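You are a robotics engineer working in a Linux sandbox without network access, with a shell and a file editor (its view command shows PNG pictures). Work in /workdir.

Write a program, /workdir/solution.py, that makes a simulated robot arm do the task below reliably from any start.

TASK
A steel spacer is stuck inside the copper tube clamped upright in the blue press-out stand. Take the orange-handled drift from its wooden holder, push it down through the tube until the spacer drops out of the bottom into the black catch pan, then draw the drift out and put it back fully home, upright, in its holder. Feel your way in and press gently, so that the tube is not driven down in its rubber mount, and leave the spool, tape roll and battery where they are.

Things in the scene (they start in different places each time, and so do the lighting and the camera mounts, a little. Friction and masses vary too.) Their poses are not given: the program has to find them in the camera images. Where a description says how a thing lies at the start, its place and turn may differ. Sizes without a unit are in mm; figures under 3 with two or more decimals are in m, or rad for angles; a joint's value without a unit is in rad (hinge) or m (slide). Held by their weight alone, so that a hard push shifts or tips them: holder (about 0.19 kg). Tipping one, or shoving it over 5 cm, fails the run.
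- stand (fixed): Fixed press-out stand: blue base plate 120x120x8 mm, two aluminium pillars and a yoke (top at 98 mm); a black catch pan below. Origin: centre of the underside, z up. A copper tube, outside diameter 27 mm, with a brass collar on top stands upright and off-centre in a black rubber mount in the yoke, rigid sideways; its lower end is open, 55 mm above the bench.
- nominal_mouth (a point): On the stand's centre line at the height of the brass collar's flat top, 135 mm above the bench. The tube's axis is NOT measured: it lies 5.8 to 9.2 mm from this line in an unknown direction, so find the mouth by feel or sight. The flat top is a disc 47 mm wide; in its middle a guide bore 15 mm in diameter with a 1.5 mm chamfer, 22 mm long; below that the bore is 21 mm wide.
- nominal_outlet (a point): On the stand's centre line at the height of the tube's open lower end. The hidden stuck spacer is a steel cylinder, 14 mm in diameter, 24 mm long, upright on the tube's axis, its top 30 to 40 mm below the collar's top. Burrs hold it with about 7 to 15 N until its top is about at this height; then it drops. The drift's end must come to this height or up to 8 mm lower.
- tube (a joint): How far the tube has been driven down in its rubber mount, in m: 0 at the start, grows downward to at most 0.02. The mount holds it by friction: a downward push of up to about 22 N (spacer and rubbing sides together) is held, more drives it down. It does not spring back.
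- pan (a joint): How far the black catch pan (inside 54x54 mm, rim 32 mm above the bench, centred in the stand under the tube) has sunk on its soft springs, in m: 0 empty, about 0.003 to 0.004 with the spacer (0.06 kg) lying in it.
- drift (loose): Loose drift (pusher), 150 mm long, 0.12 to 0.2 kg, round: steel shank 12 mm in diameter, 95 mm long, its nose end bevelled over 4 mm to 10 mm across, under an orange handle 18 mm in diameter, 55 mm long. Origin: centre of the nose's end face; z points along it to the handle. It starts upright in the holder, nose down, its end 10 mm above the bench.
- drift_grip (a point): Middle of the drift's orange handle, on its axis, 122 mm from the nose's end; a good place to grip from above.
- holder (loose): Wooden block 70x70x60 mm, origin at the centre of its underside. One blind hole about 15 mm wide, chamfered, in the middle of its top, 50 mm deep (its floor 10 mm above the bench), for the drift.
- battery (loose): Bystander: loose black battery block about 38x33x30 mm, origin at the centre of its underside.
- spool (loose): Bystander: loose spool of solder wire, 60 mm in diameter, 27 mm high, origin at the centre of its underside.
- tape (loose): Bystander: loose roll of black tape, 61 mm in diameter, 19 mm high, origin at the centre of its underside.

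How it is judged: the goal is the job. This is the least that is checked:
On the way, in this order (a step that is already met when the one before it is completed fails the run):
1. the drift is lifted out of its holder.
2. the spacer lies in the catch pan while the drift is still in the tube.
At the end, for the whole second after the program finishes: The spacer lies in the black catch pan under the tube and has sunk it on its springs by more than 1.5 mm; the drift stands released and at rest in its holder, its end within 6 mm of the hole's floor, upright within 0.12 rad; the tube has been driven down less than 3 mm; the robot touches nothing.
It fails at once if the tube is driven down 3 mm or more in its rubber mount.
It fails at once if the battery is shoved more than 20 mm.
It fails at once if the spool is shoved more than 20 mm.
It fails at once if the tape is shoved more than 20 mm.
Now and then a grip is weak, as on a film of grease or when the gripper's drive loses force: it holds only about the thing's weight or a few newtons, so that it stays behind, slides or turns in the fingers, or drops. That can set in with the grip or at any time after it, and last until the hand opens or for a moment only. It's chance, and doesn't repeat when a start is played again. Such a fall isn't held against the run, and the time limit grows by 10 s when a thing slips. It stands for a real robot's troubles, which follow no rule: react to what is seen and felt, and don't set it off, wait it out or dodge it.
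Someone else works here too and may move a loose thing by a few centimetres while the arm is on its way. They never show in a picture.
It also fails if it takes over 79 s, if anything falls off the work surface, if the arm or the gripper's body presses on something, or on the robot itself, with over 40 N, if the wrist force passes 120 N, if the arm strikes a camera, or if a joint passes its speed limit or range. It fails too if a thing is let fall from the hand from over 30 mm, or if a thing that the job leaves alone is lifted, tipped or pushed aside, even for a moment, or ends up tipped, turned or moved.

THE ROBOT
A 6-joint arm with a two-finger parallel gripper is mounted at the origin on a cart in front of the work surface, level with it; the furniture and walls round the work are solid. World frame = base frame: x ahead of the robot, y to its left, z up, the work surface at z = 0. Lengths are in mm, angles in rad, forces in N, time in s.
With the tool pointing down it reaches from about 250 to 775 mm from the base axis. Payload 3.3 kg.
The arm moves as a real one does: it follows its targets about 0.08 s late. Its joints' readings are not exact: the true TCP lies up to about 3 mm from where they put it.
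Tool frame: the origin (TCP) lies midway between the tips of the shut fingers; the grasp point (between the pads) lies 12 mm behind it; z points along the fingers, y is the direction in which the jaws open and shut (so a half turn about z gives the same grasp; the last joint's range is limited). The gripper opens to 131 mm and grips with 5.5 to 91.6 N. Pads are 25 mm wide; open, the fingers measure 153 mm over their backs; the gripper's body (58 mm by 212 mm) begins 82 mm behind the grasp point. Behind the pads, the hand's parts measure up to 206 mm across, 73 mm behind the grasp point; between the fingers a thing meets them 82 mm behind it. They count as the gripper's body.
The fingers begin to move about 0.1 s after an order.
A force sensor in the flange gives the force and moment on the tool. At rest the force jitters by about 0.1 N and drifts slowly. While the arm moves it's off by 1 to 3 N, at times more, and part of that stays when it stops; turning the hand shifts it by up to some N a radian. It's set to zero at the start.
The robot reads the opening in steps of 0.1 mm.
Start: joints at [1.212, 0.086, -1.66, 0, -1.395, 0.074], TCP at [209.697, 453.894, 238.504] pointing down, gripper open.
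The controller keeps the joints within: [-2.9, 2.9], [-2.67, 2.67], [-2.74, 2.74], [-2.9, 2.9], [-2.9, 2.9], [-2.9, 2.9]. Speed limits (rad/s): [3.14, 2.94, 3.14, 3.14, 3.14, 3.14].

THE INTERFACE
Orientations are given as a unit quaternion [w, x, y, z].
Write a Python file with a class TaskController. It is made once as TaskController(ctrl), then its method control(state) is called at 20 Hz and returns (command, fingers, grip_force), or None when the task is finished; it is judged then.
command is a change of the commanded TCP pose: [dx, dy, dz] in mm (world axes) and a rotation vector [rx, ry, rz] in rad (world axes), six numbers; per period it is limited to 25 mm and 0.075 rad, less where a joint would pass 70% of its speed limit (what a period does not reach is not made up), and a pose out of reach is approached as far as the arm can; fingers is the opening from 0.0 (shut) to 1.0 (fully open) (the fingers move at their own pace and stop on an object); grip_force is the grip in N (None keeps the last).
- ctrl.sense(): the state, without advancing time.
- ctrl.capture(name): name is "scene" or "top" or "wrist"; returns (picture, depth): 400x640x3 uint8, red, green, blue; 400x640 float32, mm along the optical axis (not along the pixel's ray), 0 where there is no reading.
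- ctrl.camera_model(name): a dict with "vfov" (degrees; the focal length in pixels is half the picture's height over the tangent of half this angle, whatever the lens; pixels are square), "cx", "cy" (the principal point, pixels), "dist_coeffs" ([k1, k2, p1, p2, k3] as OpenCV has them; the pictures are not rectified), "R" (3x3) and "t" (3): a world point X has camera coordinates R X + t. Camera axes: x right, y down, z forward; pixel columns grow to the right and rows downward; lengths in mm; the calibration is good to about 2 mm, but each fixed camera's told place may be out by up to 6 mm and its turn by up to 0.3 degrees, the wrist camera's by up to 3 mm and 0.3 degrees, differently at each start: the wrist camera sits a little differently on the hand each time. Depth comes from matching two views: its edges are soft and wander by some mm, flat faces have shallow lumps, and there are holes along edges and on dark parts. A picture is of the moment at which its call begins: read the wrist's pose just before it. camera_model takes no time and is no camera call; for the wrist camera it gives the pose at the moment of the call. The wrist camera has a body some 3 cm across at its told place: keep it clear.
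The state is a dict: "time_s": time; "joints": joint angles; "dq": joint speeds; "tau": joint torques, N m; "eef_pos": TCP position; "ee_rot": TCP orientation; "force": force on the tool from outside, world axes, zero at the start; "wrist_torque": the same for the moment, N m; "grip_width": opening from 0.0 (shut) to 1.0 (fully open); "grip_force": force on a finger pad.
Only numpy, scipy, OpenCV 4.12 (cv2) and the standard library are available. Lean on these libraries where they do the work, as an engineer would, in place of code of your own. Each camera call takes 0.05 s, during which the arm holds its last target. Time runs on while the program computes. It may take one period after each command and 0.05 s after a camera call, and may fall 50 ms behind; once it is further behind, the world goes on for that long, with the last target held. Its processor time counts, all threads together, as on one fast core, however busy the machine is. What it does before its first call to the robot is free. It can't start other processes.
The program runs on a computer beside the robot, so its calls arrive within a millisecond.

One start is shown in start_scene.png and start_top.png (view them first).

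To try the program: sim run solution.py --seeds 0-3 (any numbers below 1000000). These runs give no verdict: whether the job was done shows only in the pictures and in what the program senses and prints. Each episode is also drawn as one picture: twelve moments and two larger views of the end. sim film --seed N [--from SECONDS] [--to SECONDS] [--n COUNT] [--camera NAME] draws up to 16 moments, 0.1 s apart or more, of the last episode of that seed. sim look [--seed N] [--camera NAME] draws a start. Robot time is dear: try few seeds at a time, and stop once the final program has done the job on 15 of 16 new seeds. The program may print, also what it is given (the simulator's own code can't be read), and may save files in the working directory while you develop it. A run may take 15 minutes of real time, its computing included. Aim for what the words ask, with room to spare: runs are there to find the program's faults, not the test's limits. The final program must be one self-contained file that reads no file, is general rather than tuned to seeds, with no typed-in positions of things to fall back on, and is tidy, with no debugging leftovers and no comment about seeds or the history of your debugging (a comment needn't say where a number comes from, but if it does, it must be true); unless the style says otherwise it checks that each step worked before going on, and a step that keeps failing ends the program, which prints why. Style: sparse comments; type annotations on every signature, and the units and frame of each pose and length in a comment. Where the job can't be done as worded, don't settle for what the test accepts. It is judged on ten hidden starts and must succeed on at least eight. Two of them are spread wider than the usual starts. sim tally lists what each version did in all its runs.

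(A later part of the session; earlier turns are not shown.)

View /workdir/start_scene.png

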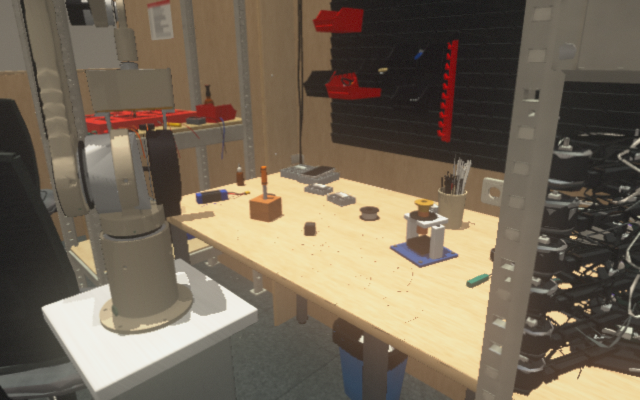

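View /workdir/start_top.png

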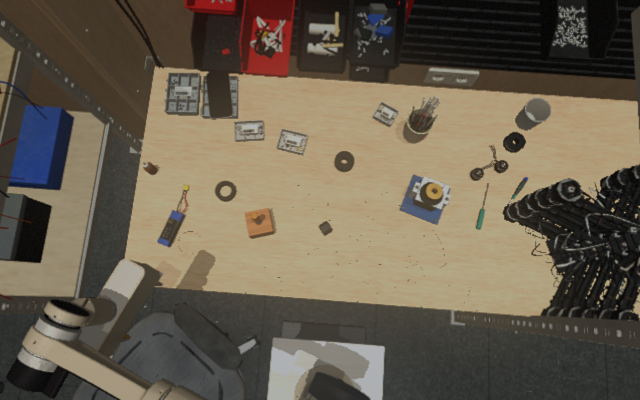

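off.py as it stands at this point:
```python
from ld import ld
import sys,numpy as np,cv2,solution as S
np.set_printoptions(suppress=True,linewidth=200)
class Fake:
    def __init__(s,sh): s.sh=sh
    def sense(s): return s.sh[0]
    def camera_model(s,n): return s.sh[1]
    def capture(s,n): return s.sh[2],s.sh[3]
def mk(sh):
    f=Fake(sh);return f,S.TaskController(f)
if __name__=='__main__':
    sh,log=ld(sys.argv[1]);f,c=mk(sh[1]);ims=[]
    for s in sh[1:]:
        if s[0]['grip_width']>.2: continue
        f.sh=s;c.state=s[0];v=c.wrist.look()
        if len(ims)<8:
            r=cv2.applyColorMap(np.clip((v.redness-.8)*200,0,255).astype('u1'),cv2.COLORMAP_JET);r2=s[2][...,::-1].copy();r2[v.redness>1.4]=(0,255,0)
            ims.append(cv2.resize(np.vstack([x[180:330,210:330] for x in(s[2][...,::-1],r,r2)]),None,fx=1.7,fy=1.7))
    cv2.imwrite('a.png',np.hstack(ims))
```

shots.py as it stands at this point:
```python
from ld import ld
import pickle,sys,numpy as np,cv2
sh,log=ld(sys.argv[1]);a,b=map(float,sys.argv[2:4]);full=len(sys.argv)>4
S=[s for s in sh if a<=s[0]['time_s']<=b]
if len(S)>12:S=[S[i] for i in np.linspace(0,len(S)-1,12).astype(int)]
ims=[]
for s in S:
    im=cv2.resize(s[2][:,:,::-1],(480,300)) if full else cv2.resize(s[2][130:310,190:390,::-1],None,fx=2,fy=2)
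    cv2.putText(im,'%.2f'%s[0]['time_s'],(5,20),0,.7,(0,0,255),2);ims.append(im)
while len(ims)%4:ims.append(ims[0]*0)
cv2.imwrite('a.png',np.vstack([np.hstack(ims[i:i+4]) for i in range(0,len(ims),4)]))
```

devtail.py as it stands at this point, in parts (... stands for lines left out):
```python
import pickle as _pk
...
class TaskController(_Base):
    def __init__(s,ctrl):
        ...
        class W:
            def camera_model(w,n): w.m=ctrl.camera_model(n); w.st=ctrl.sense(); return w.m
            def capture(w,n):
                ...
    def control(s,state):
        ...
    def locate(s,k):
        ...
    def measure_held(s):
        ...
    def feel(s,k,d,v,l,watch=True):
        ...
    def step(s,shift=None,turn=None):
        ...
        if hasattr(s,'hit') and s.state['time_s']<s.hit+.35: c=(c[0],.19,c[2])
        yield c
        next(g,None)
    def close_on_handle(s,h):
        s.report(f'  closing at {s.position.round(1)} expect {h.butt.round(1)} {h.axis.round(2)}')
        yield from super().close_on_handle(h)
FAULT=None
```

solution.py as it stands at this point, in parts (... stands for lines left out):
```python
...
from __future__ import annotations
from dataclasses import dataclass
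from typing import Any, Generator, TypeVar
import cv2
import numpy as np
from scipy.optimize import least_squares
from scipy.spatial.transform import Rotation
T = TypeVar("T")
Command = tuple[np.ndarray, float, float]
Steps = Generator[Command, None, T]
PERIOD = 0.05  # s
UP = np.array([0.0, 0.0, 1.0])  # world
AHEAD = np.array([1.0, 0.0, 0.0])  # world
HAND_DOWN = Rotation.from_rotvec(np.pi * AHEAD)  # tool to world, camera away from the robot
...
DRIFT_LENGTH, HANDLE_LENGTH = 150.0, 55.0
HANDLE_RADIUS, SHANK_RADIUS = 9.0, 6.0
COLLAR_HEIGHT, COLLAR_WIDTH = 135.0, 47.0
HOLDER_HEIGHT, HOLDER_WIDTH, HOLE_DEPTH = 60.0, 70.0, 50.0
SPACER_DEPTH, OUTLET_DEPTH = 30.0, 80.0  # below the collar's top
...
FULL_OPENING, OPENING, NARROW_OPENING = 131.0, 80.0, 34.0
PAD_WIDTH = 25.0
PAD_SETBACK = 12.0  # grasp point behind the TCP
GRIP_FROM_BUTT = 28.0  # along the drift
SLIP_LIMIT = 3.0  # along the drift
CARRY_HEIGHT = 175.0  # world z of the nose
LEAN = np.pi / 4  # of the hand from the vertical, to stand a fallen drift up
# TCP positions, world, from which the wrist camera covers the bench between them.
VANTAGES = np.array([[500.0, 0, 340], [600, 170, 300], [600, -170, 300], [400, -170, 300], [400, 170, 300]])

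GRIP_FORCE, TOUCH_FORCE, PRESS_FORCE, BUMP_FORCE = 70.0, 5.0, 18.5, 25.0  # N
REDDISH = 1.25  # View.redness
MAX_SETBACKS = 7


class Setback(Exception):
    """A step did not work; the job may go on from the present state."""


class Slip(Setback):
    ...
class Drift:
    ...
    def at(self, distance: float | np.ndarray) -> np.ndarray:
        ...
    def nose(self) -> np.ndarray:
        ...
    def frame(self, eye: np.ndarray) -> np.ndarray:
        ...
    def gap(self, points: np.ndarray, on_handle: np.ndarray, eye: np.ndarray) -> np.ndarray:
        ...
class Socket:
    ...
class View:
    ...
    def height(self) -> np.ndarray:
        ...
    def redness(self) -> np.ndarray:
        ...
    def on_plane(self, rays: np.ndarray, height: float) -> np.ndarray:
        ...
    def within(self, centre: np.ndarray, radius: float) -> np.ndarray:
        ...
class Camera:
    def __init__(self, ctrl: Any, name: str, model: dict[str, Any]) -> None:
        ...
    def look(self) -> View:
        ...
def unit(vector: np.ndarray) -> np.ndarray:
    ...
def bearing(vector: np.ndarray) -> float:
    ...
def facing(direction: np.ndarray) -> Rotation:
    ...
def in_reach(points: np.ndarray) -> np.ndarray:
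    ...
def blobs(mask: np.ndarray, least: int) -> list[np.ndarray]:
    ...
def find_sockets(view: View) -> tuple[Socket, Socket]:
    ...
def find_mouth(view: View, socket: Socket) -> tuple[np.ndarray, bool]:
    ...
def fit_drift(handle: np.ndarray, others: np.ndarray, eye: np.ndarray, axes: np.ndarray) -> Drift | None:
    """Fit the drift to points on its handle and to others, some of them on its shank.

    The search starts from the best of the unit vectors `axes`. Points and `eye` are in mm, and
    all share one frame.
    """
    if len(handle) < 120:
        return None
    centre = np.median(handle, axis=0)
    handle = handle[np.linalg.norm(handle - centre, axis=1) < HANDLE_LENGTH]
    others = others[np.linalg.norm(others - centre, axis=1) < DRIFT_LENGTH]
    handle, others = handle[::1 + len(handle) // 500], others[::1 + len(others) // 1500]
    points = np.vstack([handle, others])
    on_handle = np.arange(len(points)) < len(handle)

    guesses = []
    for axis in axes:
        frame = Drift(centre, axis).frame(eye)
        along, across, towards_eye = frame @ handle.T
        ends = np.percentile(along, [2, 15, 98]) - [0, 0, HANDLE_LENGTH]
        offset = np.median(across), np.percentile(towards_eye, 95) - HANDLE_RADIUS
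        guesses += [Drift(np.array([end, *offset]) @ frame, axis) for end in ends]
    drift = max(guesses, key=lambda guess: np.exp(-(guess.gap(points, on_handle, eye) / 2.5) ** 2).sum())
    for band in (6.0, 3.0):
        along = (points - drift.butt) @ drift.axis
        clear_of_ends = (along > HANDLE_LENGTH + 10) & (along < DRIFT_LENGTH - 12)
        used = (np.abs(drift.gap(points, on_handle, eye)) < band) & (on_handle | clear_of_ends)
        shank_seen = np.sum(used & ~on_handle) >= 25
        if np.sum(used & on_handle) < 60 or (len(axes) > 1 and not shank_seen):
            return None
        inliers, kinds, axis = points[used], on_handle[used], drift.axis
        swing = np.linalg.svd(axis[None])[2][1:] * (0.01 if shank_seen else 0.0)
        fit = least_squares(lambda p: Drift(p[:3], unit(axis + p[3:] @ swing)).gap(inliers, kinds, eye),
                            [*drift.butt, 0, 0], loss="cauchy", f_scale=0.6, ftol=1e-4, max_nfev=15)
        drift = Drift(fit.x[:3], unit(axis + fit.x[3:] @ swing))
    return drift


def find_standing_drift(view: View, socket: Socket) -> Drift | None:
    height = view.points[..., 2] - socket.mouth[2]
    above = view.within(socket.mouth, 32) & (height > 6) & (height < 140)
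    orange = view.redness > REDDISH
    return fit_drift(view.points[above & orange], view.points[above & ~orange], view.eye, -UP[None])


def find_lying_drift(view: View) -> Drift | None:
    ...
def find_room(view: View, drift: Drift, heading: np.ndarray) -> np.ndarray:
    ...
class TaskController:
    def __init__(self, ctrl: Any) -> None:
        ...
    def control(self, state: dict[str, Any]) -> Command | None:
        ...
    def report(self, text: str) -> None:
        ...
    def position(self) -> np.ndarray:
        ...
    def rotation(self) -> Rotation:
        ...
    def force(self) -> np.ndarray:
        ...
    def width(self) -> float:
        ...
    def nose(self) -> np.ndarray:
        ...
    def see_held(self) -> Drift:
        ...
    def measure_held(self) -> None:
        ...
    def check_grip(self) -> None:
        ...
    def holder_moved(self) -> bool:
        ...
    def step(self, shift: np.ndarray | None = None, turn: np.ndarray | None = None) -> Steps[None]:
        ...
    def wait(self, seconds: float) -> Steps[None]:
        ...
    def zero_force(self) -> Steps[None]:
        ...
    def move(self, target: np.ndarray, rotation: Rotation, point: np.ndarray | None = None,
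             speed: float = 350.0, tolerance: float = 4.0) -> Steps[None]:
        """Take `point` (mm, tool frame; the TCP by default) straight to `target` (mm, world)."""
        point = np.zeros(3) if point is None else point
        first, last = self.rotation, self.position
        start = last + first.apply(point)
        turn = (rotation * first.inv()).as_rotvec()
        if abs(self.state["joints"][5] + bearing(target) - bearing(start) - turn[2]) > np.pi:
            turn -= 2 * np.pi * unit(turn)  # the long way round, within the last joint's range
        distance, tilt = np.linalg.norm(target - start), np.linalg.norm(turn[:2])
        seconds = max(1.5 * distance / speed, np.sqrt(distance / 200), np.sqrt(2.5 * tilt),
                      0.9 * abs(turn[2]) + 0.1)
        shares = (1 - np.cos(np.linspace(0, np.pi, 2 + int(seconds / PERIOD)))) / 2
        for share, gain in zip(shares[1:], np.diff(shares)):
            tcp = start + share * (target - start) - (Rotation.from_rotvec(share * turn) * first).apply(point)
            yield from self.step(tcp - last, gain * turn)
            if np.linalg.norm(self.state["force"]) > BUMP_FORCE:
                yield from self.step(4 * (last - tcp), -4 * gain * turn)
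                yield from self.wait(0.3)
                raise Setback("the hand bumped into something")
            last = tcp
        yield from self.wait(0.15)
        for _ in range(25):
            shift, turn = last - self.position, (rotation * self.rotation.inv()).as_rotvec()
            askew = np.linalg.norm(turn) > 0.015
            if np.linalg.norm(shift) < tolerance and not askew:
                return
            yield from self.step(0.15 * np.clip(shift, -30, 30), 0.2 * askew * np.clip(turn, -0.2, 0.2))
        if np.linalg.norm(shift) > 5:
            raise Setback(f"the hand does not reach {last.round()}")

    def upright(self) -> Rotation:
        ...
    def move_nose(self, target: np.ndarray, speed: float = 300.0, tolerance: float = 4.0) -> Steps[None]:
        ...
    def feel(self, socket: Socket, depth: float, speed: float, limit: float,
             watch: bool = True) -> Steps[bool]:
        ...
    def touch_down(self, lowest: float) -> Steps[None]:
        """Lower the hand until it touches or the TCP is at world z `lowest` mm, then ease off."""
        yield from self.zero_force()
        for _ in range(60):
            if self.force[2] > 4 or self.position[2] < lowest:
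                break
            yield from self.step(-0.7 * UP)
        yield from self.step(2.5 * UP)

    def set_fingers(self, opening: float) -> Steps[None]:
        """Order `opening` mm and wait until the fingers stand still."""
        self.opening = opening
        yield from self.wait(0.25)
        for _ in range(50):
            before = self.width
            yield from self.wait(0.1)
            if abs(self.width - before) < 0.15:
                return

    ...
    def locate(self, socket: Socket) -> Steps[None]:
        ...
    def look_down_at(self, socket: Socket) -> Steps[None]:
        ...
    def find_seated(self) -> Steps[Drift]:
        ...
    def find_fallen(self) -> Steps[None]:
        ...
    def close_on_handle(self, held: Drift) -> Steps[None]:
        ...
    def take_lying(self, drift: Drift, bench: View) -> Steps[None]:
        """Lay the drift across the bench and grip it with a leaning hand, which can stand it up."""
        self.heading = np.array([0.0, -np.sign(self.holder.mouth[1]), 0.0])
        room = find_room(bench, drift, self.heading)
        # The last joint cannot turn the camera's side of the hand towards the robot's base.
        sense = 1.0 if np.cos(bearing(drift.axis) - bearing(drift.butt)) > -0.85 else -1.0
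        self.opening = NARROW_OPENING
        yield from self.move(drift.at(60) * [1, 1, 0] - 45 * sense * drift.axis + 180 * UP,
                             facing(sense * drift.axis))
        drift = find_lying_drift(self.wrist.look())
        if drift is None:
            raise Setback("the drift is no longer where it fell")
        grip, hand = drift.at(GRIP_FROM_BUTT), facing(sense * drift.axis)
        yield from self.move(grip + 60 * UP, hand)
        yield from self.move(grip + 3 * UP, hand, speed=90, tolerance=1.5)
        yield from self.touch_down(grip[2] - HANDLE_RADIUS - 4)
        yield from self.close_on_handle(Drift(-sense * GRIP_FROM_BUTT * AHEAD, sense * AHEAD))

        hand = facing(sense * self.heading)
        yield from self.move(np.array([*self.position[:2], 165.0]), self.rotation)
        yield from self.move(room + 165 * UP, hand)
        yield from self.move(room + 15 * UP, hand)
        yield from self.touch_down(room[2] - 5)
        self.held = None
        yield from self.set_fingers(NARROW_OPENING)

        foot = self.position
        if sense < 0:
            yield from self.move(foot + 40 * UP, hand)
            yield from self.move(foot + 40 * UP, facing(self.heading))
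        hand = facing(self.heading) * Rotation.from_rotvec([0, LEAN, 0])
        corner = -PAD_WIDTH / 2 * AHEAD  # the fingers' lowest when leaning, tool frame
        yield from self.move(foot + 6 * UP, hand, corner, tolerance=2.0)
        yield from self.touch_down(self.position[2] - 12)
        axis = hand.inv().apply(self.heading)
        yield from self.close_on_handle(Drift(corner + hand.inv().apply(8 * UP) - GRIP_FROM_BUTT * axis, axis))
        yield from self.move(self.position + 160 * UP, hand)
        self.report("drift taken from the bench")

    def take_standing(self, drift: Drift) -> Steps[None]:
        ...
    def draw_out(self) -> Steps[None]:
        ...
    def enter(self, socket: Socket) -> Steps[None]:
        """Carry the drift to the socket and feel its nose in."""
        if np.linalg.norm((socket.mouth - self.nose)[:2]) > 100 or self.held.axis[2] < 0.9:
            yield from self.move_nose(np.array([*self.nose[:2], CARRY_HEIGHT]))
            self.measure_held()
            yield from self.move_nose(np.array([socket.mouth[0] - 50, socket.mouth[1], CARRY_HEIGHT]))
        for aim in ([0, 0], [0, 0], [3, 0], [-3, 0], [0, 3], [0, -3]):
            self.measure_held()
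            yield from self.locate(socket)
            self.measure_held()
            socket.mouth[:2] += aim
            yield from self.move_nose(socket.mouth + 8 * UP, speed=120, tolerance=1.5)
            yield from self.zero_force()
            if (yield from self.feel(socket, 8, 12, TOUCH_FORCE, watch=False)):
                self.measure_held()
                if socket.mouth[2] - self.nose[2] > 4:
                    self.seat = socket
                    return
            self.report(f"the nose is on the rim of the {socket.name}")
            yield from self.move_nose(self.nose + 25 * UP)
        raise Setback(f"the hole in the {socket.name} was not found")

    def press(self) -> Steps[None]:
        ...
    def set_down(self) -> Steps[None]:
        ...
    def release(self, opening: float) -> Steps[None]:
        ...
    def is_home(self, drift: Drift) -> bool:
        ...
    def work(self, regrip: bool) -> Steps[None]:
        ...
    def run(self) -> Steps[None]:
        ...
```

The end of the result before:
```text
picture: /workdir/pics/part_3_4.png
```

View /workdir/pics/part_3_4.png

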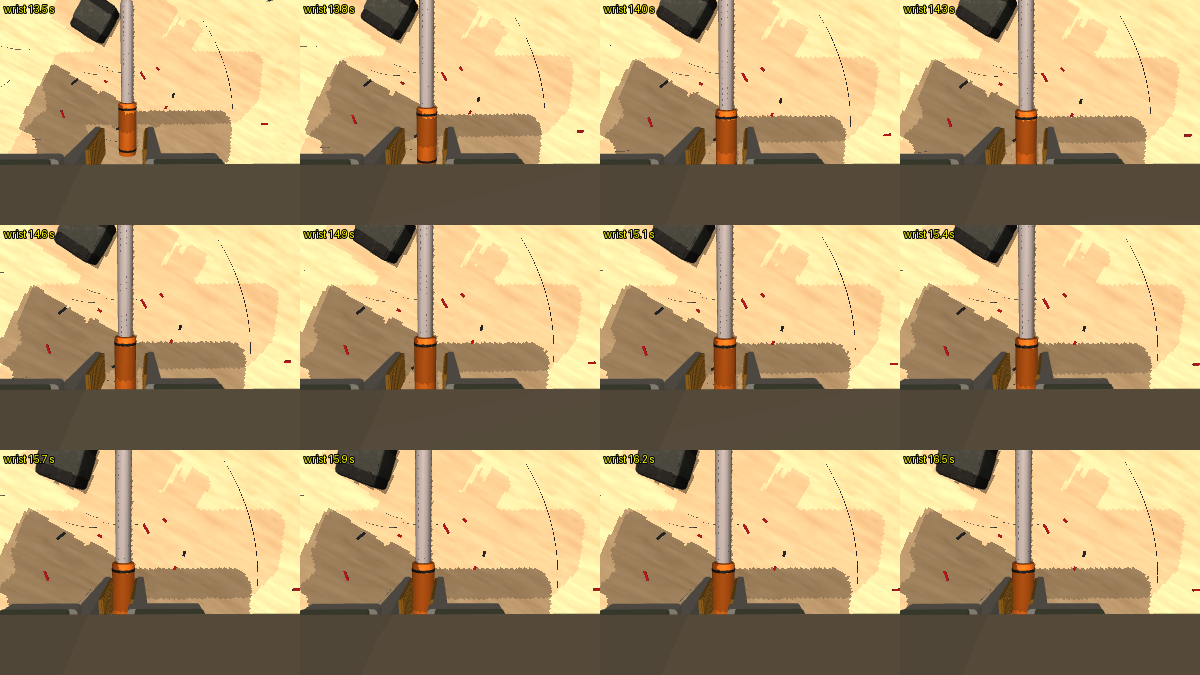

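```bash
cd /workdir; python3 - <<'E'
s=open('solution.py').read()
def rep(a,b,n=1):
    global s
    assert s.count(a)==n,a
    s=s.replace(a,b)
rep('''            if np.linalg.norm(self.state["force"]) > BUMP_FORCE:
                yield from self.step(4 * (last - tcp), -4 * gain * turn)
''','''            force = self.state["force"]
            if np.linalg.norm(force) > BUMP_FORCE and force @ (tcp - last) < 0:
                yield from self.step(3 * (last - tcp) + 3 * unit(force))
''')
rep('''            yield from self.step(-0.7 * UP)
        yield from self.step(2.5 * UP)
''','''            yield from self.step(-0.45 * UP)
        clear = self.position[2] + 1.2
        for _ in range(30):
            yield from self.step(0.7 * UP)
            if self.position[2] > clear - 0.7 and self.force[2] < 3:
                break
''')
rep("grip + 3 * UP, hand, speed=90","grip - UP, hand, speed=90")
rep("room + 15 * UP","room + 12 * UP")
open('solution.py','w').write(s)
t=open('devtail.py').read()
t=t.replace("FAULT=None","""    def touch_down(s,l):
        n=len(s.log);yield from super().touch_down(l)
        s.report('  touch '+' '.join('%.1f:%.0f'%(x[0]['eef_pos'][2],x[1][2]) for x in s.log[n+4:]))
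FAULT=None""").replace("        yield from super().close_on_handle(h)\n","        yield from super().close_on_handle(h);s.report(f'  closed F {s.force.round(1)} z {s.position[2]:.1f}')\n")
open('devtail.py','w').write(t)
E
(cat solution.py devtail.py; echo 'FAULT=lambda s: not s.seat and abs(s.nose[1]-(s.holder.mouth[1]+s.tube.mouth[1])/2)<40') > dev.py; sim run dev.py --seeds 4
```

```text
seed 4: stopped at 89.00 s: out of time (89.0 s, 0.62 s of it while the program computed)
  peaks (forces smoothed over 0.04 s; joint_speed as a share of its limit): {'wrist_N': 25.31, 'joint_speed': 0.64}
  printed:
      2.3 s    locate holder [599.5 146.5  57.4] d=[ 7.4  2.2 -2.6]
      4.2 s    closing at [599.9 146.4 117.4] expect [ -0.  -0. -40.] [0. 0. 1.]
      4.8 s    closed F [0.2 2.4 0.9] z 117.4
      4.9 s    held [  0.9   0.7 -40. ] [ 0.    -0.012  1.   ]
      6.7 s    feel holder 12 True at 12.0 Fz -1.3..0.5 side 1.1 gave [0. 0.]
      7.2 s    feel holder -4 True at -4.0 Fz -1.3..0.5 side 0.9 gave [0. 0.]
      7.2 s  drift drawn out of the holder
      8.3 s    held [  1.    0.4 -40.1] [-0.007 -0.003  1.   ]
      9.0 s    INJECT at [591.  52. 174.]
      9.6 s  the drift left the fingers
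     15.7 s    touch 5.1:0 5.1:-0 5.1:0 5.1:-0 5.0:0 4.6:0 4.0:0 3.4:-1 2.7:-0 2.2:0 1.6:0 1.1:-0 0.7:-0 0.2:-0 -0.2:-0 -0.5:19 -0.6:25 -0.6:25 -0.6:25 -0.5:25 -0.5:15 -0.4:1 -0.2:0
     15.7 s    closing at [ 3.949e+02 -8.680e+01  3.000e-01] expect [-28.  -0.  -0.] [1. 0. 0.]
     16.0 s    closed F [ 0.  -0.4 -1.8] z 3.1
     21.9 s    touch 11.5:-0 11.6:-0 11.6:-0 11.4:-0 11.3:-0 11.2:0 11.1:0 11.0:1 10.9:1 10.5:1 9.9:2 9.2:3 8.5:4 7.8:4 7.3:5 7.1:5 7.1:6 7.1:5 7.2:5 7.4:4 8.0:3
     26.1 s    touch 26.2:0 26.1:0 25.9:0 25.4:0 24.7:-0 24.0:1 23.5:0 22.9:0 22.4:0 21.9:0 21.4:0 21.0:0 20.5:0 20.1:0 19.6:0 19.1:0 18.7:-0 18.2:0 17.8:0 17.3:0 16.9:0 16.4:0 16.0:0 15.5:0 15.0:0 14.6:0 14.2:-0 14.1:1 14.1:1 14.2:0 14.4:0 15.0:0
     26.1 s    closing at [ 399.3 -113.6   16. ] expect [-26.6  -0.  -25.5] [0.71 0.   0.71]
     27.9 s  the fingers missed the handle
     36.6 s    touch 5.3:-0 5.3:0 5.3:-0 5.3:-0 5.2:0 4.8:-0 4.2:-0 3.5:0 2.9:0 2.3:0 1.8:0 1.3:-0 0.9:0 0.4:0 -0.1:-0 -0.5:10 -0.5:24 -0.5:24 -0.5:24 -0.5:24 -0.5:12 -0.4:-0 -0.2:-0
     36.6 s    closing at [ 399.2 -104.     0.4] expect [-28.  -0.  -0.] [1. 0. 0.]
     37.0 s    closed F [ 0.4 -0.  -2.1] z 3.2
     41.3 s    touch 11.7:-0 11.8:-0 11.8:0 11.8:0 11.7:0 11.4:1 11.0:-0 10.4:-0 9.8:-0 9.2:0 8.7:0 8.2:0 7.8:0 7.4:0 6.8:0 6.2:0 5.6:0 5.1:0 4.6:0 4.1:0 3.7:0 3.2:0 2.8:5 2.6:9 2.5:9 2.6:9 2.5:9 2.6:9 2.7:4 3.1:0
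     45.5 s    touch 22.3:0 22.3:-0 22.1:-0 21.9:-0 21.5:0 21.1:-0 20.4:0 19.6:1 19.0:-0 18.4:-0 17.9:0 17.4:0 16.9:0 16.4:0 15.9:1 15.5:1 15.0:0 14.5:0 14.1:0 13.6:-0 13.1:0 12.7:0 12.2:0 11.8:-0 11.3:0 10.8:0 10.4:0 10.0:-0 9.9:0 9.9:0 9.9:-0 10.2:-0 10.7:-0
     45.5 s    closing at [399.6 -83.7  11.8] expect [-26.6  -0.  -25.5] [0.71 0.   0.71]
     45.8 s    closed F [ 0.1 -0.1 -0.2] z 14.4
     46.9 s  drift taken from the bench
     49.1 s    held [-26.8   0.4 -18.4] [0.685 0.007 0.728]
     51.3 s    held [-27.    0.2 -18.5] [0.686 0.006 0.728]
     52.3 s    locate holder [599.2 146.3  59.3] d=[-0.3 -0.2  1.9]
     52.5 s  the drift is not seen in the fingers
     53.4 s    held [-23.3   0.4 -14.6] [0.687 0.002 0.727]
     54.3 s    held [-26.5   0.2 -18. ] [0.685 0.008 0.728]
     55.2 s    locate holder [599.4 146.2  59.3] d=[ 0.2 -0.1  0.1]
     55.3 s  the drift is not seen in the fingers
     56.3 s    held [-22.    0.  -13.1] [0.686 0.007 0.728]
     57.1 s  the drift is not seen in the fingers
     57.5 s    held [-26.8   0.5 -18.5] [0.684 0.001 0.729]
     58.0 s    held [-26.7   0.3 -18.1] [0.686 0.003 0.728]
     58.9 s    locate holder [599.3 146.2  59.4] d=[-0.1  0.   0.1]
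     59.1 s  the drift is not seen in the fingers
     60.0 s    held [-27.    0.4 -18.5] [0.686 0.005 0.727]
     60.8 s    held [-26.7   0.2 -18.1] [0.686 0.003 0.728]
     61.7 s    locate holder [599.  146.4  59.4] d=[-0.3  0.2 -0. ]
     62.0 s    held [-26.8   0.6 -18. ] [0.687 0.003 0.726]
     64.8 s    feel holder 8 True at 7.7 Fz -0.3..0.8 side 1.5 gave [0. 0.]
     64.9 s    held [-25.9   0.4 -18. ] [0.676 0.005 0.736]
     65.0 s    held [-18.    0.3  -9.3] [0.676 0.005 0.737]
     66.0 s    feel holder 45 True at 44.8 Fz -0.5..0.9 side 1.9 gave [0. 0.]
     67.2 s    feel holder 53 True at 52.8 Fz -0.1..0.5 side 1.2 gave [0. 0.]
     70.7 s    locate holder [597.2 146.   57.4] d=[-1.8 -0.3 -2. ]
     72.5 s    closing at [596.  145.6 118. ] expect [ -0.  -0. -40.] [0. 0. 1.]
     73.1 s    closed F [-2.7  0.6  1.8] z 117.9
     73.2 s    held [  0.7   0.4 -39.6] [-0.007 -0.006  1.   ]
     74.7 s    feel holder 12 True at 12.0 Fz -1.4..1.1 side 0.7 gave [0. 0.]
     75.3 s    feel holder -4 True at -4.0 Fz -1.7..0.2 side 0.9 gave [0. 0.]
     75.3 s  drift drawn out of the holder
     76.3 s    held [  1.    0.3 -39.6] [-0.01  -0.002  1.   ]
    d/r_634_-101.pkl
     78.0 s    held [  1.    0.2 -39.6] [-0.01  -0.001  1.   ]
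     78.4 s    locate tube [ 643.1 -104.3  132.3] d=[ 8.1 -2.7 -2.7]
     78.6 s    held [  0.9   0.6 -39.6] [-0.007 -0.009  1.   ]
     81.4 s    feel tube 8 True at 7.7 Fz -0.5..0.3 side 0.9 gave [0. 0.]
     81.5 s    held [  0.8   0.6 -39.6] [-0.009 -0.005  1.   ]
     82.4 s    feel tube 26 True at 25.9 Fz -0.7..0.8 side 0.8 gave [0. 0.]
     87.2 s    feel tube 84 True at 83.7 Fz -0.5..4.2 side 1.0 gave [0. 0.]
     87.8 s  the nose is past the outlet and free: the spacer is out
seed 4 drawn, picture: /workdir/pics/film_23_4.png
1 run
```

```bash
cd /workdir; cat > t6.py <<'E'
from off import *
sh,log=ld('d/r_634_-101.pkl');f,c=mk(sh[1]);c.held=S.Drift(np.array([-27,0,-18.]),S.unit(np.array([.686,0,.728])));ims=[]
for s in sh[1:]:
    t=s[0]['time_s']
    if not 48<t<65.1: continue
    f.sh=s
    try:d=c.see_held();r=(d.butt.round(1),d.axis.round(3))
    except Exception as e:r=e
    print('%.2f'%t,r)
    if any(abs(t-x)<.03 for x in(52.35,53.3,64.95)) and len(ims)<3:
        v=c.wrist.look();ims.append(np.vstack([s[2][:310,50:500,::-1],cv2.applyColorMap(np.clip((v.redness-.8)*200,0,255).astype('u1'),cv2.COLORMAP_JET)[:310,50:500],cv2.applyColorMap(np.clip(np.nan_to_num(v.points[...,2]),0,255).astype('u1'),cv2.COLORMAP_JET)[:310,50:500]]))
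cv2.imwrite('a.png',np.hstack(ims))
E
python3 t6.py
```

View /workdir/a.png

```text
49.04 (array([-27.1,   0.4, -18.7]), array([0.686, 0.007, 0.728]))
49.09 (array([-26.8,   0.3, -18.3]), array([0.685, 0.006, 0.728]))
49.14 (array([-26.7,   0.4, -18.4]), array([0.684, 0.007, 0.73 ]))
51.19 (array([-27. ,   0.3, -18.5]), array([0.686, 0.004, 0.728]))
51.24 (array([-27.2,   0.1, -18.6]), array([0.686, 0.012, 0.728]))
51.29 (array([-26.7,   0.2, -18. ]), array([0.686, 0.006, 0.727]))
52.26 (array([-19.5,   0.4, -10.4]), array([0.686, 0.004, 0.727]))
52.31 the drift is not seen in the fingers
52.36 the drift is not seen in the fingers
52.41 (array([-27.2,   0.2, -18.6]), array([0.685, 0.01 , 0.728]))
52.46 the drift is not seen in the fingers
53.31 (array([-22.4,   0.4, -13.5]), array([0.687, 0.002, 0.727]))
53.36 (array([-23.3,  -0.2, -14.6]), array([0.686, 0.012, 0.728]))
53.41 (array([-27. ,   0.4, -18.3]), array([ 0.687, -0.   ,  0.727]))
54.17 (array([-17.1,   0.5,  -8.1]), array([0.684, 0.001, 0.729]))
54.22 (array([-26.5,   0.2, -18. ]), array([0.685, 0.008, 0.728]))
54.27 (array([-27.2,  -0.1, -18.4]), array([0.687, 0.009, 0.726]))
55.17 (array([-26.9,   0.3, -18.6]), array([0.685, 0.006, 0.729]))
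55.22 (array([-26.9,   0.3, -18.2]), array([0.687, 0.007, 0.727]))
55.27 (array([-27.8,  -0.1, -19.2]), array([0.687, 0.011, 0.727]))
55.32 the drift is not seen in the fingers
56.17 (array([-22. ,  -0. , -13.1]), array([0.686, 0.007, 0.728]))
56.22 (array([-26.7,   0. , -18.2]), array([0.685, 0.008, 0.728]))
56.27 (array([-21.3,   0.2, -12.3]), array([0.686, 0.005, 0.727]))
57.02 (array([-27.2,   0.4, -18.7]), array([0.685, 0.004, 0.728]))
57.08 the drift is not seen in the fingers
57.42 (array([-27.4,   0. , -18.5]), array([0.688, 0.007, 0.726]))
57.48 (array([-19.9,   0.7, -11. ]), array([0.684, 0.001, 0.73 ]))
57.52 (array([-26.8,   0.5, -18.6]), array([ 0.684, -0.002,  0.729]))
57.92 (array([-26.7,   0.2, -18.1]), array([0.686, 0.01 , 0.727]))
57.98 (array([-26.9,   0.3, -18.3]), array([0.686, 0.003, 0.728]))
58.02 (array([-26.1,   0.8, -17.5]), array([ 0.686, -0.   ,  0.728]))
58.92 (array([-26.6,   0.5, -18. ]), array([0.686, 0.   , 0.728]))
58.98 the drift is not seen in the fingers
59.02 the drift is not seen in the fingers
59.08 the drift is not seen in the fingers
59.92 (array([-27.5,   0.4, -19. ]), array([0.686, 0.005, 0.727]))
59.98 (array([-26.9,   0.7, -18.5]), array([0.685, 0.005, 0.729]))
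60.02 (array([-27. ,   0.2, -18.5]), array([0.686, 0.002, 0.727]))
60.73 (array([-26.9,   0.6, -18.3]), array([0.686, 0.002, 0.728]))
60.77 (array([-26.7,   0.2, -18.1]), array([0.686, 0.009, 0.728]))
60.83 (array([-24.3,   0.2, -15.6]), array([0.687, 0.003, 0.727]))
61.73 (array([-26.3,  -0. , -17.5]), array([0.687, 0.005, 0.727]))
61.77 (array([-21.4,   0.6, -12.6]), array([ 0.685, -0.001,  0.728]))
61.83 the drift is not seen in the fingers
61.88 (array([-21.6,   0.6, -12.7]), array([0.686, 0.003, 0.728]))
61.92 (array([-26.8,   0.8, -18.2]), array([ 0.687, -0.003,  0.726]))
62.03 (array([-26.9,  -0. , -18. ]), array([0.687, 0.008, 0.726]))
64.78 (array([-22.7,   0. , -14.2]), array([0.679, 0.009, 0.734]))
64.83 (array([-25.9,   0.5, -18. ]), array([0.676, 0.004, 0.737]))
64.88 (array([-26.7,   0.4, -18.7]), array([0.676, 0.005, 0.736]))
64.93 (array([-26.6,  -0. , -18.7]), array([0.675, 0.01 , 0.738]))
64.98 (array([-26. ,   0.3, -17.6]), array([0.676, 0.002, 0.737]))
65.03 the drift is not seen in the fingers
```

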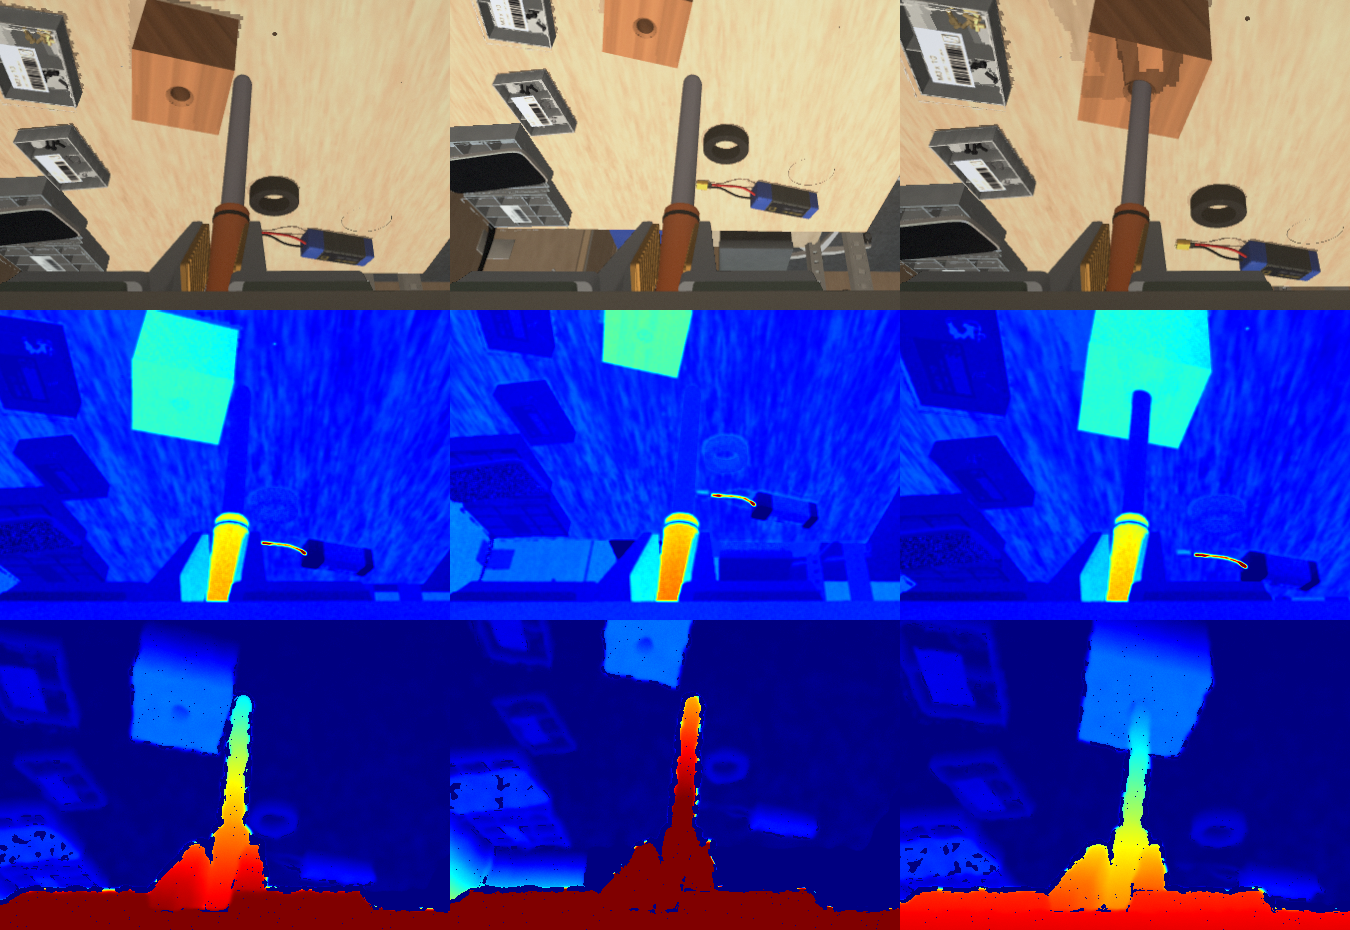

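```bash
cd /workdir; python3 - <<'E'
s=open('solution.py').read()
def rep(a,b,n=1):
    global s
    assert s.count(a)==n,a
    s=s.replace(a,b)
def cut(a,b,new):
    global s
    i=s.index(a);j=s.index(b,i) if b else len(s)
    s=s[:i]+new+s[j:]
cut('    guesses = []\n','def find_standing_drift','''    sight = unit(centre - eye)
    guesses = []
    for axis in axes:
        frame = Drift(centre, axis).frame(eye)
        along, across, towards = frame @ handle.T
        # Seen end-on, the butt's face fixes the place along the axis; else the handle's far edge does.
        ends = np.percentile(along, [2, 15]) if axis @ sight > END_ON else [np.percentile(along, 99) - HANDLE_LENGTH]
        offset = np.median(across), np.percentile(towards, 95) - HANDLE_RADIUS
        guesses += [Drift(np.array([end, *offset]) @ frame, axis) for end in ends]
    drift = max(guesses, key=lambda guess: np.exp(-(guess.gap(points, on_handle, eye) / 2.5) ** 2).sum())
    for band in (6.0, 3.0):
        along = (points - drift.butt) @ drift.axis
        clear_of_ends = (along > HANDLE_LENGTH + 10) & (along < DRIFT_LENGTH - 12)
        used = (np.abs(drift.gap(points, on_handle, eye)) < band) & (on_handle | clear_of_ends)
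        shank_seen = np.sum(used & ~on_handle) >= 25
        if np.sum(used & on_handle) < 60 or (len(axes) > 1 and not shank_seen):
            return None
        drift = refine(drift, points[used], on_handle[used], eye, drift.axis @ sight > END_ON, shank_seen)
    return drift


def refine(drift: Drift, points: np.ndarray, on_handle: np.ndarray, eye: np.ndarray,
           may_slide: bool, may_swing: bool) -> Drift:
    """Robust least-squares fit to the points (mm, in the drift's frame of reference)."""
    frame = drift.frame(eye)
    free = np.array([may_slide, 1, 1, 0.01 * may_swing, 0.01 * may_swing])

    def moved(change: np.ndarray) -> Drift:
        change = free * change
        return Drift(drift.butt + change[:3] @ frame, unit(drift.axis + change[3:] @ frame[1:]))

    fit = least_squares(lambda change: np.append(moved(change).gap(points, on_handle, eye), 0.3 * change),
                        np.zeros(5), loss="cauchy", f_scale=0.6, ftol=1e-4, max_nfev=15)
    return moved(fit.x)


''')
rep("REDDISH = 1.25  # View.redness\n","REDDISH = 1.25  # View.redness\nEND_ON = 0.75  # cosine between the drift's axis and the line of sight\n")
cut('        clear = self.position[2] + 1.2','    def set_fingers','''        yield from self.step(3.0 * UP)
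        for _ in range(8):
            yield from self.wait(0.15)
            if self.force[2] < 3:
                return
            yield from self.step(0.8 * UP)

''')
cut('        hand = facing(sense * self.heading)','        axis = hand.inv()','''        foot = np.array([*room[:2], self.position[2]])
        hand = facing(sense * self.heading)
        yield from self.move(np.array([*self.position[:2], 160.0]), self.rotation)
        yield from self.move(room + 160 * UP, hand)
        foot[2] = min(foot[2], 4.0)
        yield from self.move(foot + 12 * UP, hand)
        yield from self.move(foot + 2 * UP, hand, speed=30, tolerance=1.5)
        self.held = None
        yield from self.set_fingers(NARROW_OPENING)

        if sense < 0:
            yield from self.move(foot + 40 * UP, hand)
            yield from self.move(foot + 40 * UP, facing(self.heading))
        hand = facing(self.heading) * Rotation.from_rotvec([0, LEAN, 0])
        corner = -PAD_WIDTH / 2 * AHEAD  # the fingers' lowest when leaning, tool frame
        yield from self.move(foot + 6 * UP, hand, corner, tolerance=2.0)
        yield from self.touch_down(self.position[2] - 14)
''')
rep("""        foot = np.array([*room[:2], self.position[2]])
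""","""        foot = np.array([*room[:2], min(self.position[2], 4.0)])
""")
rep("        foot[2] = min(foot[2], 4.0)\n","")
rep("self.feel(socket, 8, 12, TOUCH_FORCE","self.feel(socket, 7, 10, TOUCH_FORCE")
rep("socket.mouth + 8 * UP, speed=120","socket.mouth + 7 * UP, speed=120")
rep("if socket.mouth[2] - self.nose[2] > 4:","if socket.mouth[2] - self.nose[2] > 3.5:")
open('solution.py','w').write(s)
E
python3 t6.py | awk 'NR%4==0'; cat > t7.py <<'E'
from off import *
sh,log=ld('d/r_634_-101.pkl');f,c=mk(sh[1]);c.held=S.Drift(-40*S.UP,S.UP)
for s in sh[1:]:
    t=s[0]['time_s'];f.sh=s
    if 9.6<t<14 or 28<t<35: print(round(t,1),S.find_lying_drift(c.wrist.look()))
    if t>73 and s[0]['grip_width']<.2:
        c.seat=S.Socket('tube',np.array([643,-104,132.3]),47) if t>81.6 else None
        d=c.see_held();print('%.1f'%t,d.butt.round(1),d.axis.round(3))
E
python3 t7.py
(cat solution.py devtail.py; echo 'FAULT=lambda s: not s.seat and s.pressed==(s.holder.mouth[1]<0) and abs(s.nose[1]-(s.holder.mouth[1]+s.tube.mouth[1])/2)<40') > dev.py; sim run dev.py --seeds 5-6
```

```text
51.19 (array([-25.8,   0.2, -17.2]), array([0.686, 0.004, 0.728]))
52.31 (array([-25.9,   0.2, -17.2]), array([0.686, 0.006, 0.727]))
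53.31 (array([-25.6,   0.4, -17. ]), array([0.686, 0.004, 0.727]))
54.22 (array([-26.3,   0.2, -17.8]), array([0.685, 0.008, 0.728]))
55.27 (array([-26.4,  -0.2, -17.6]), array([0.687, 0.012, 0.727]))
56.27 (array([-25.4,   0.3, -16.8]), array([0.686, 0.005, 0.728]))
57.48 (array([-24.4,   0.5, -15.8]), array([0.684, 0.003, 0.729]))
58.02 (array([-25. ,   0.8, -16.4]), array([ 0.686, -0.001,  0.728]))
59.08 (array([-27.3,   0.6, -19.1]), array([0.684, 0.   , 0.729]))
60.73 (array([-24.6,   0.5, -15.9]), array([0.686, 0.002, 0.727]))
61.77 (array([-25.9,   0.5, -17.3]), array([0.685, 0.001, 0.729]))
62.03 (array([-25.4,   0. , -16.4]), array([0.687, 0.008, 0.726]))
64.93 (array([-25.7,  -0. , -17.6]), array([0.675, 0.011, 0.738]))
10.8 Drift(butt=array([ 371.67478029, -103.28826673,    6.80839339]), axis=array([ 0.80971174,  0.58602013, -0.03077838]))
12.1 Drift(butt=array([ 372.65903559, -104.00348449,    7.54499464]), axis=array([ 0.81973905,  0.57157473, -0.03647217]))
31.1 Drift(butt=array([398.08031878, -73.4602695 ,   6.73188585]), axis=array([-0.01602289, -0.99908604, -0.03962768]))
33.1 Drift(butt=array([399.88183206, -74.92742747,   7.5731255 ]), axis=array([-0.0055747 , -0.99909877, -0.04207805]))
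73.1 [  0.7   0.5 -39.6] [-0.007 -0.007  1.   ]
73.1 [  0.7   0.3 -39.6] [-0.007 -0.009  1.   ]
73.2 [  0.7   0.6 -39.7] [-0.003 -0.005  1.   ]
73.7 [  0.9   0.7 -39.6] [-0.003 -0.011  1.   ]
74.2 [  0.6   0.8 -39.6] [-0.002 -0.013  1.   ]
74.6 [  0.5   0.8 -39.4] [ 0.003 -0.007  1.   ]
74.7 [  1.    0.8 -39.6] [-0.008 -0.011  1.   ]
75.2 [  0.7   0.3 -39.6] [-0.004 -0.007  1.   ]
76.2 [  1.    0.3 -39.6] [-0.011  0.002  1.   ]
76.3 [  1.    0.3 -39.7] [-0.01  -0.002  1.   ]
76.3 [  0.7   0.6 -39.5] [-0.004 -0.006  1.   ]
seed 5: ran (85.34 s, 0.39 s of it while the program computed)
  peaks (forces smoothed over 0.04 s; joint_speed as a share of its limit): {'wrist_N': 86.26, 'joint_speed': 0.63}
  printed:
      3.5 s    locate holder [ 534.6 -222.    58.6] d=[ 7.4 -5.5 -1.4]
      5.3 s    closing at [ 534.2 -221.9  118.8] expect [ -0.  -0. -40.] [0. 0. 1.]
      5.9 s    closed F [ 2.2 -0.6  0.6] z 118.8
      6.0 s    held [  1.    0.9 -39.7] [-0.007 -0.005  1.   ]
      6.7 s  the grip has gone weak
      6.8 s    held [  1.2   0.7 -37.6] [-0.013  0.009  1.   ]
      7.6 s    feel holder 53 True at 52.8 Fz -0.1..0.4 side 0.6 gave [0. 0.]
      9.7 s    locate holder [ 535.1 -222.2   58.6] d=[ 0.5 -0.1  0.1]
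     11.9 s    closing at [ 535.4 -222.   119.2] expect [ -0.  -0. -40.] [0. 0. 1.]
     12.5 s    closed F [-0.1  0.1  0. ] z 118.6
     12.6 s    held [  0.5   0.7 -40. ] [-0.01   0.001  1.   ]
     14.2 s    feel holder 12 True at 12.1 Fz -1.0..1.1 side 1.0 gave [0. 0.]
     14.7 s    feel holder -4 True at -3.9 Fz -1.2..0.7 side 1.0 gave [0. 0.]
     14.7 s  drift drawn out of the holder
     15.7 s    held [  0.9   1.6 -40. ] [-0.013 -0.015  1.   ]
     18.3 s    held [  0.7   1.4 -39.9] [-0.008 -0.01   1.   ]
     18.7 s    locate tube [499.5 220.1 133.1] d=[ 0.5 -0.9 -1.9]
     18.9 s    held [  0.8   1.9 -39.9] [-0.014 -0.014  1.   ]
     21.8 s    feel tube 7 True at 6.9 Fz -0.5..0.8 side 1.2 gave [0. 0.]
     21.9 s    held [  0.8   1.5 -39.9] [-0.012 -0.012  1.   ]
     22.9 s    feel tube 26 True at 25.7 Fz -0.4..0.6 side 0.8 gave [0. 0.]
     27.6 s    feel tube 84 True at 83.6 Fz -0.5..4.2 side 1.0 gave [0. 0.]
     28.2 s  the nose is past the outlet and free: the spacer is out
     30.0 s    feel tube 12 True at 12.4 Fz -1.8..0.3 side 4.1 gave [0.1 0.1]
     30.6 s    feel tube -4 True at -3.7 Fz -1.0..0.5 side 0.8 gave [0. 0.]
     30.6 s  drift drawn out of the tube
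     31.3 s    held [  0.8   1.4 -40. ] [-0.012 -0.016  1.   ]
     32.4 s    INJECT at [491.  28. 174.]
     33.0 s  the drift left the fingers
     38.1 s  the hand bumped into something
     44.6 s  the hand bumped into something
     51.0 s  the hand bumped into something
     59.6 s    touch 7.8:0 7.8:-0 7.8:0 7.7:-0 7.7:0 7.4:1 6.9:-0 6.2:-1 5.5:-0 4.9:-0 4.3:-1 3.8:-0 3.3:-0 2.9:-0 2.4:-0 2.0:-0 1.5:0 1.1:0 0.6:0 0.1:0 -0.2:11 -0.2:17 -0.3:16 -0.2:13 -0.2:13 -0.2:13 -0.2:9 -0.2:8 -0.2:8 -0.2:7 -0.1:0 -0.0:-0
     59.6 s    closing at [ 4.770e+02 -1.961e+02  3.000e-01] expect [-28.  -0.  -0.] [1. 0. 0.]
     60.0 s    closed F [ 0.2  0.7 -1.6] z 2.7
     67.6 s    touch 17.1:0 17.2:0 17.3:-0 17.3:-0 17.4:-0 17.2:0 16.9:0 16.4:-0 15.9:-0 15.3:-0 14.6:-0 13.9:-0 13.3:-0 12.8:-0 12.2:-0 11.7:-0 11.2:0 10.8:-0 10.3:-0 9.8:-0 9.3:1 9.1:5 9.0:7 9.0:6 9.1:4 9.1:4 9.1:2 9.5:-1 10.0:0
     67.6 s    closing at [401.3  23.7  10.5] expect [-26.6   0.  -25.5] [ 0.71 -0.    0.71]
     68.0 s    closed F [ 0.5 -0.1 -1. ] z 11.9
     69.0 s  drift taken from the bench
     71.3 s    held [-25.4   0.5 -25.2] [0.686 0.008 0.728]
     73.4 s    held [-25.    0.2 -24.6] [0.685 0.013 0.728]
     74.3 s    locate holder [ 537.4 -222.2   57. ] d=[ 2.3 -0.1 -1.6]
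     74.6 s    held [-24.7   0.4 -24.4] [0.684 0.011 0.729]
    d/r_499_220.pkl
     77.5 s    feel holder 7 True at 6.8 Fz -0.4..2.1 side 1.3 gave [0. 0.]
     77.6 s    held [-25.1   0.7 -25. ] [0.68  0.007 0.733]
     77.8 s    held [-25.1   0.3 -25.1] [0.68  0.009 0.733]
     79.1 s    feel holder 45 True at 44.7 Fz -0.1..1.1 side 1.4 gave [0. 0.]
     80.2 s    feel holder 53 False at 51.0 Fz 0.3..5.6 side 1.2 gave [0. 0.]
     83.7 s    locate holder [ 538.2 -222.6   58.6] d=[ 0.9 -0.4  1.5]
     83.7 s  done: the drift is home
    d/r_499_220.pkl
seed 6: stopped at 41.90 s: the arm or the gripper's body pressed on something with over 40 N (gripper body/arm wrist3 on tube_c35) (41.9 s, 0.06 s of it while the program computed)
  peaks (forces smoothed over 0.04 s; joint_speed as a share of its limit): {'wrist_N': 44.28, 'joint_speed': 0.33}
  printed:
      1.9 s    locate holder [532.2 240.8  61.1] d=[1.5 4.2 1.1]
      3.7 s    closing at [532.1 240.7 121.9] expect [ -0.  -0. -40.] [0. 0. 1.]
      4.3 s    closed F [ 1.3 -2.4  0. ] z 121.9
      4.4 s    held [  1.3   1.5 -39.7] [-0.011 -0.011  1.   ]
      6.2 s    feel holder 12 True at 11.9 Fz -0.7..0.6 side 1.2 gave [0. 0.]
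      6.7 s    feel holder -4 True at -3.9 Fz -1.0..0.3 side 0.8 gave [0. 0.]
      6.7 s  drift drawn out of the holder
      7.7 s    held [  1.    1.4 -39.7] [-0.004 -0.009  1.   ]
      8.7 s    INJECT at [471.  92. 174.]
      9.3 s  the drift left the fingers
     13.9 s  the hand bumped into something
     19.4 s  the hand bumped into something
     25.0 s  the hand bumped into something
     30.7 s  the hand bumped into something
     36.5 s  the hand bumped into something
seed 5 drawn, picture: /workdir/pics/film_25_5.png
seed 6 drawn, picture: /workdir/pics/film_25_6.png
2 run
```

View /workdir/pics/film_25_6.png

```bash
cd /workdir; python3 shots.py d/r_499_220.pkl 33 60 full
```

View /workdir/a.png

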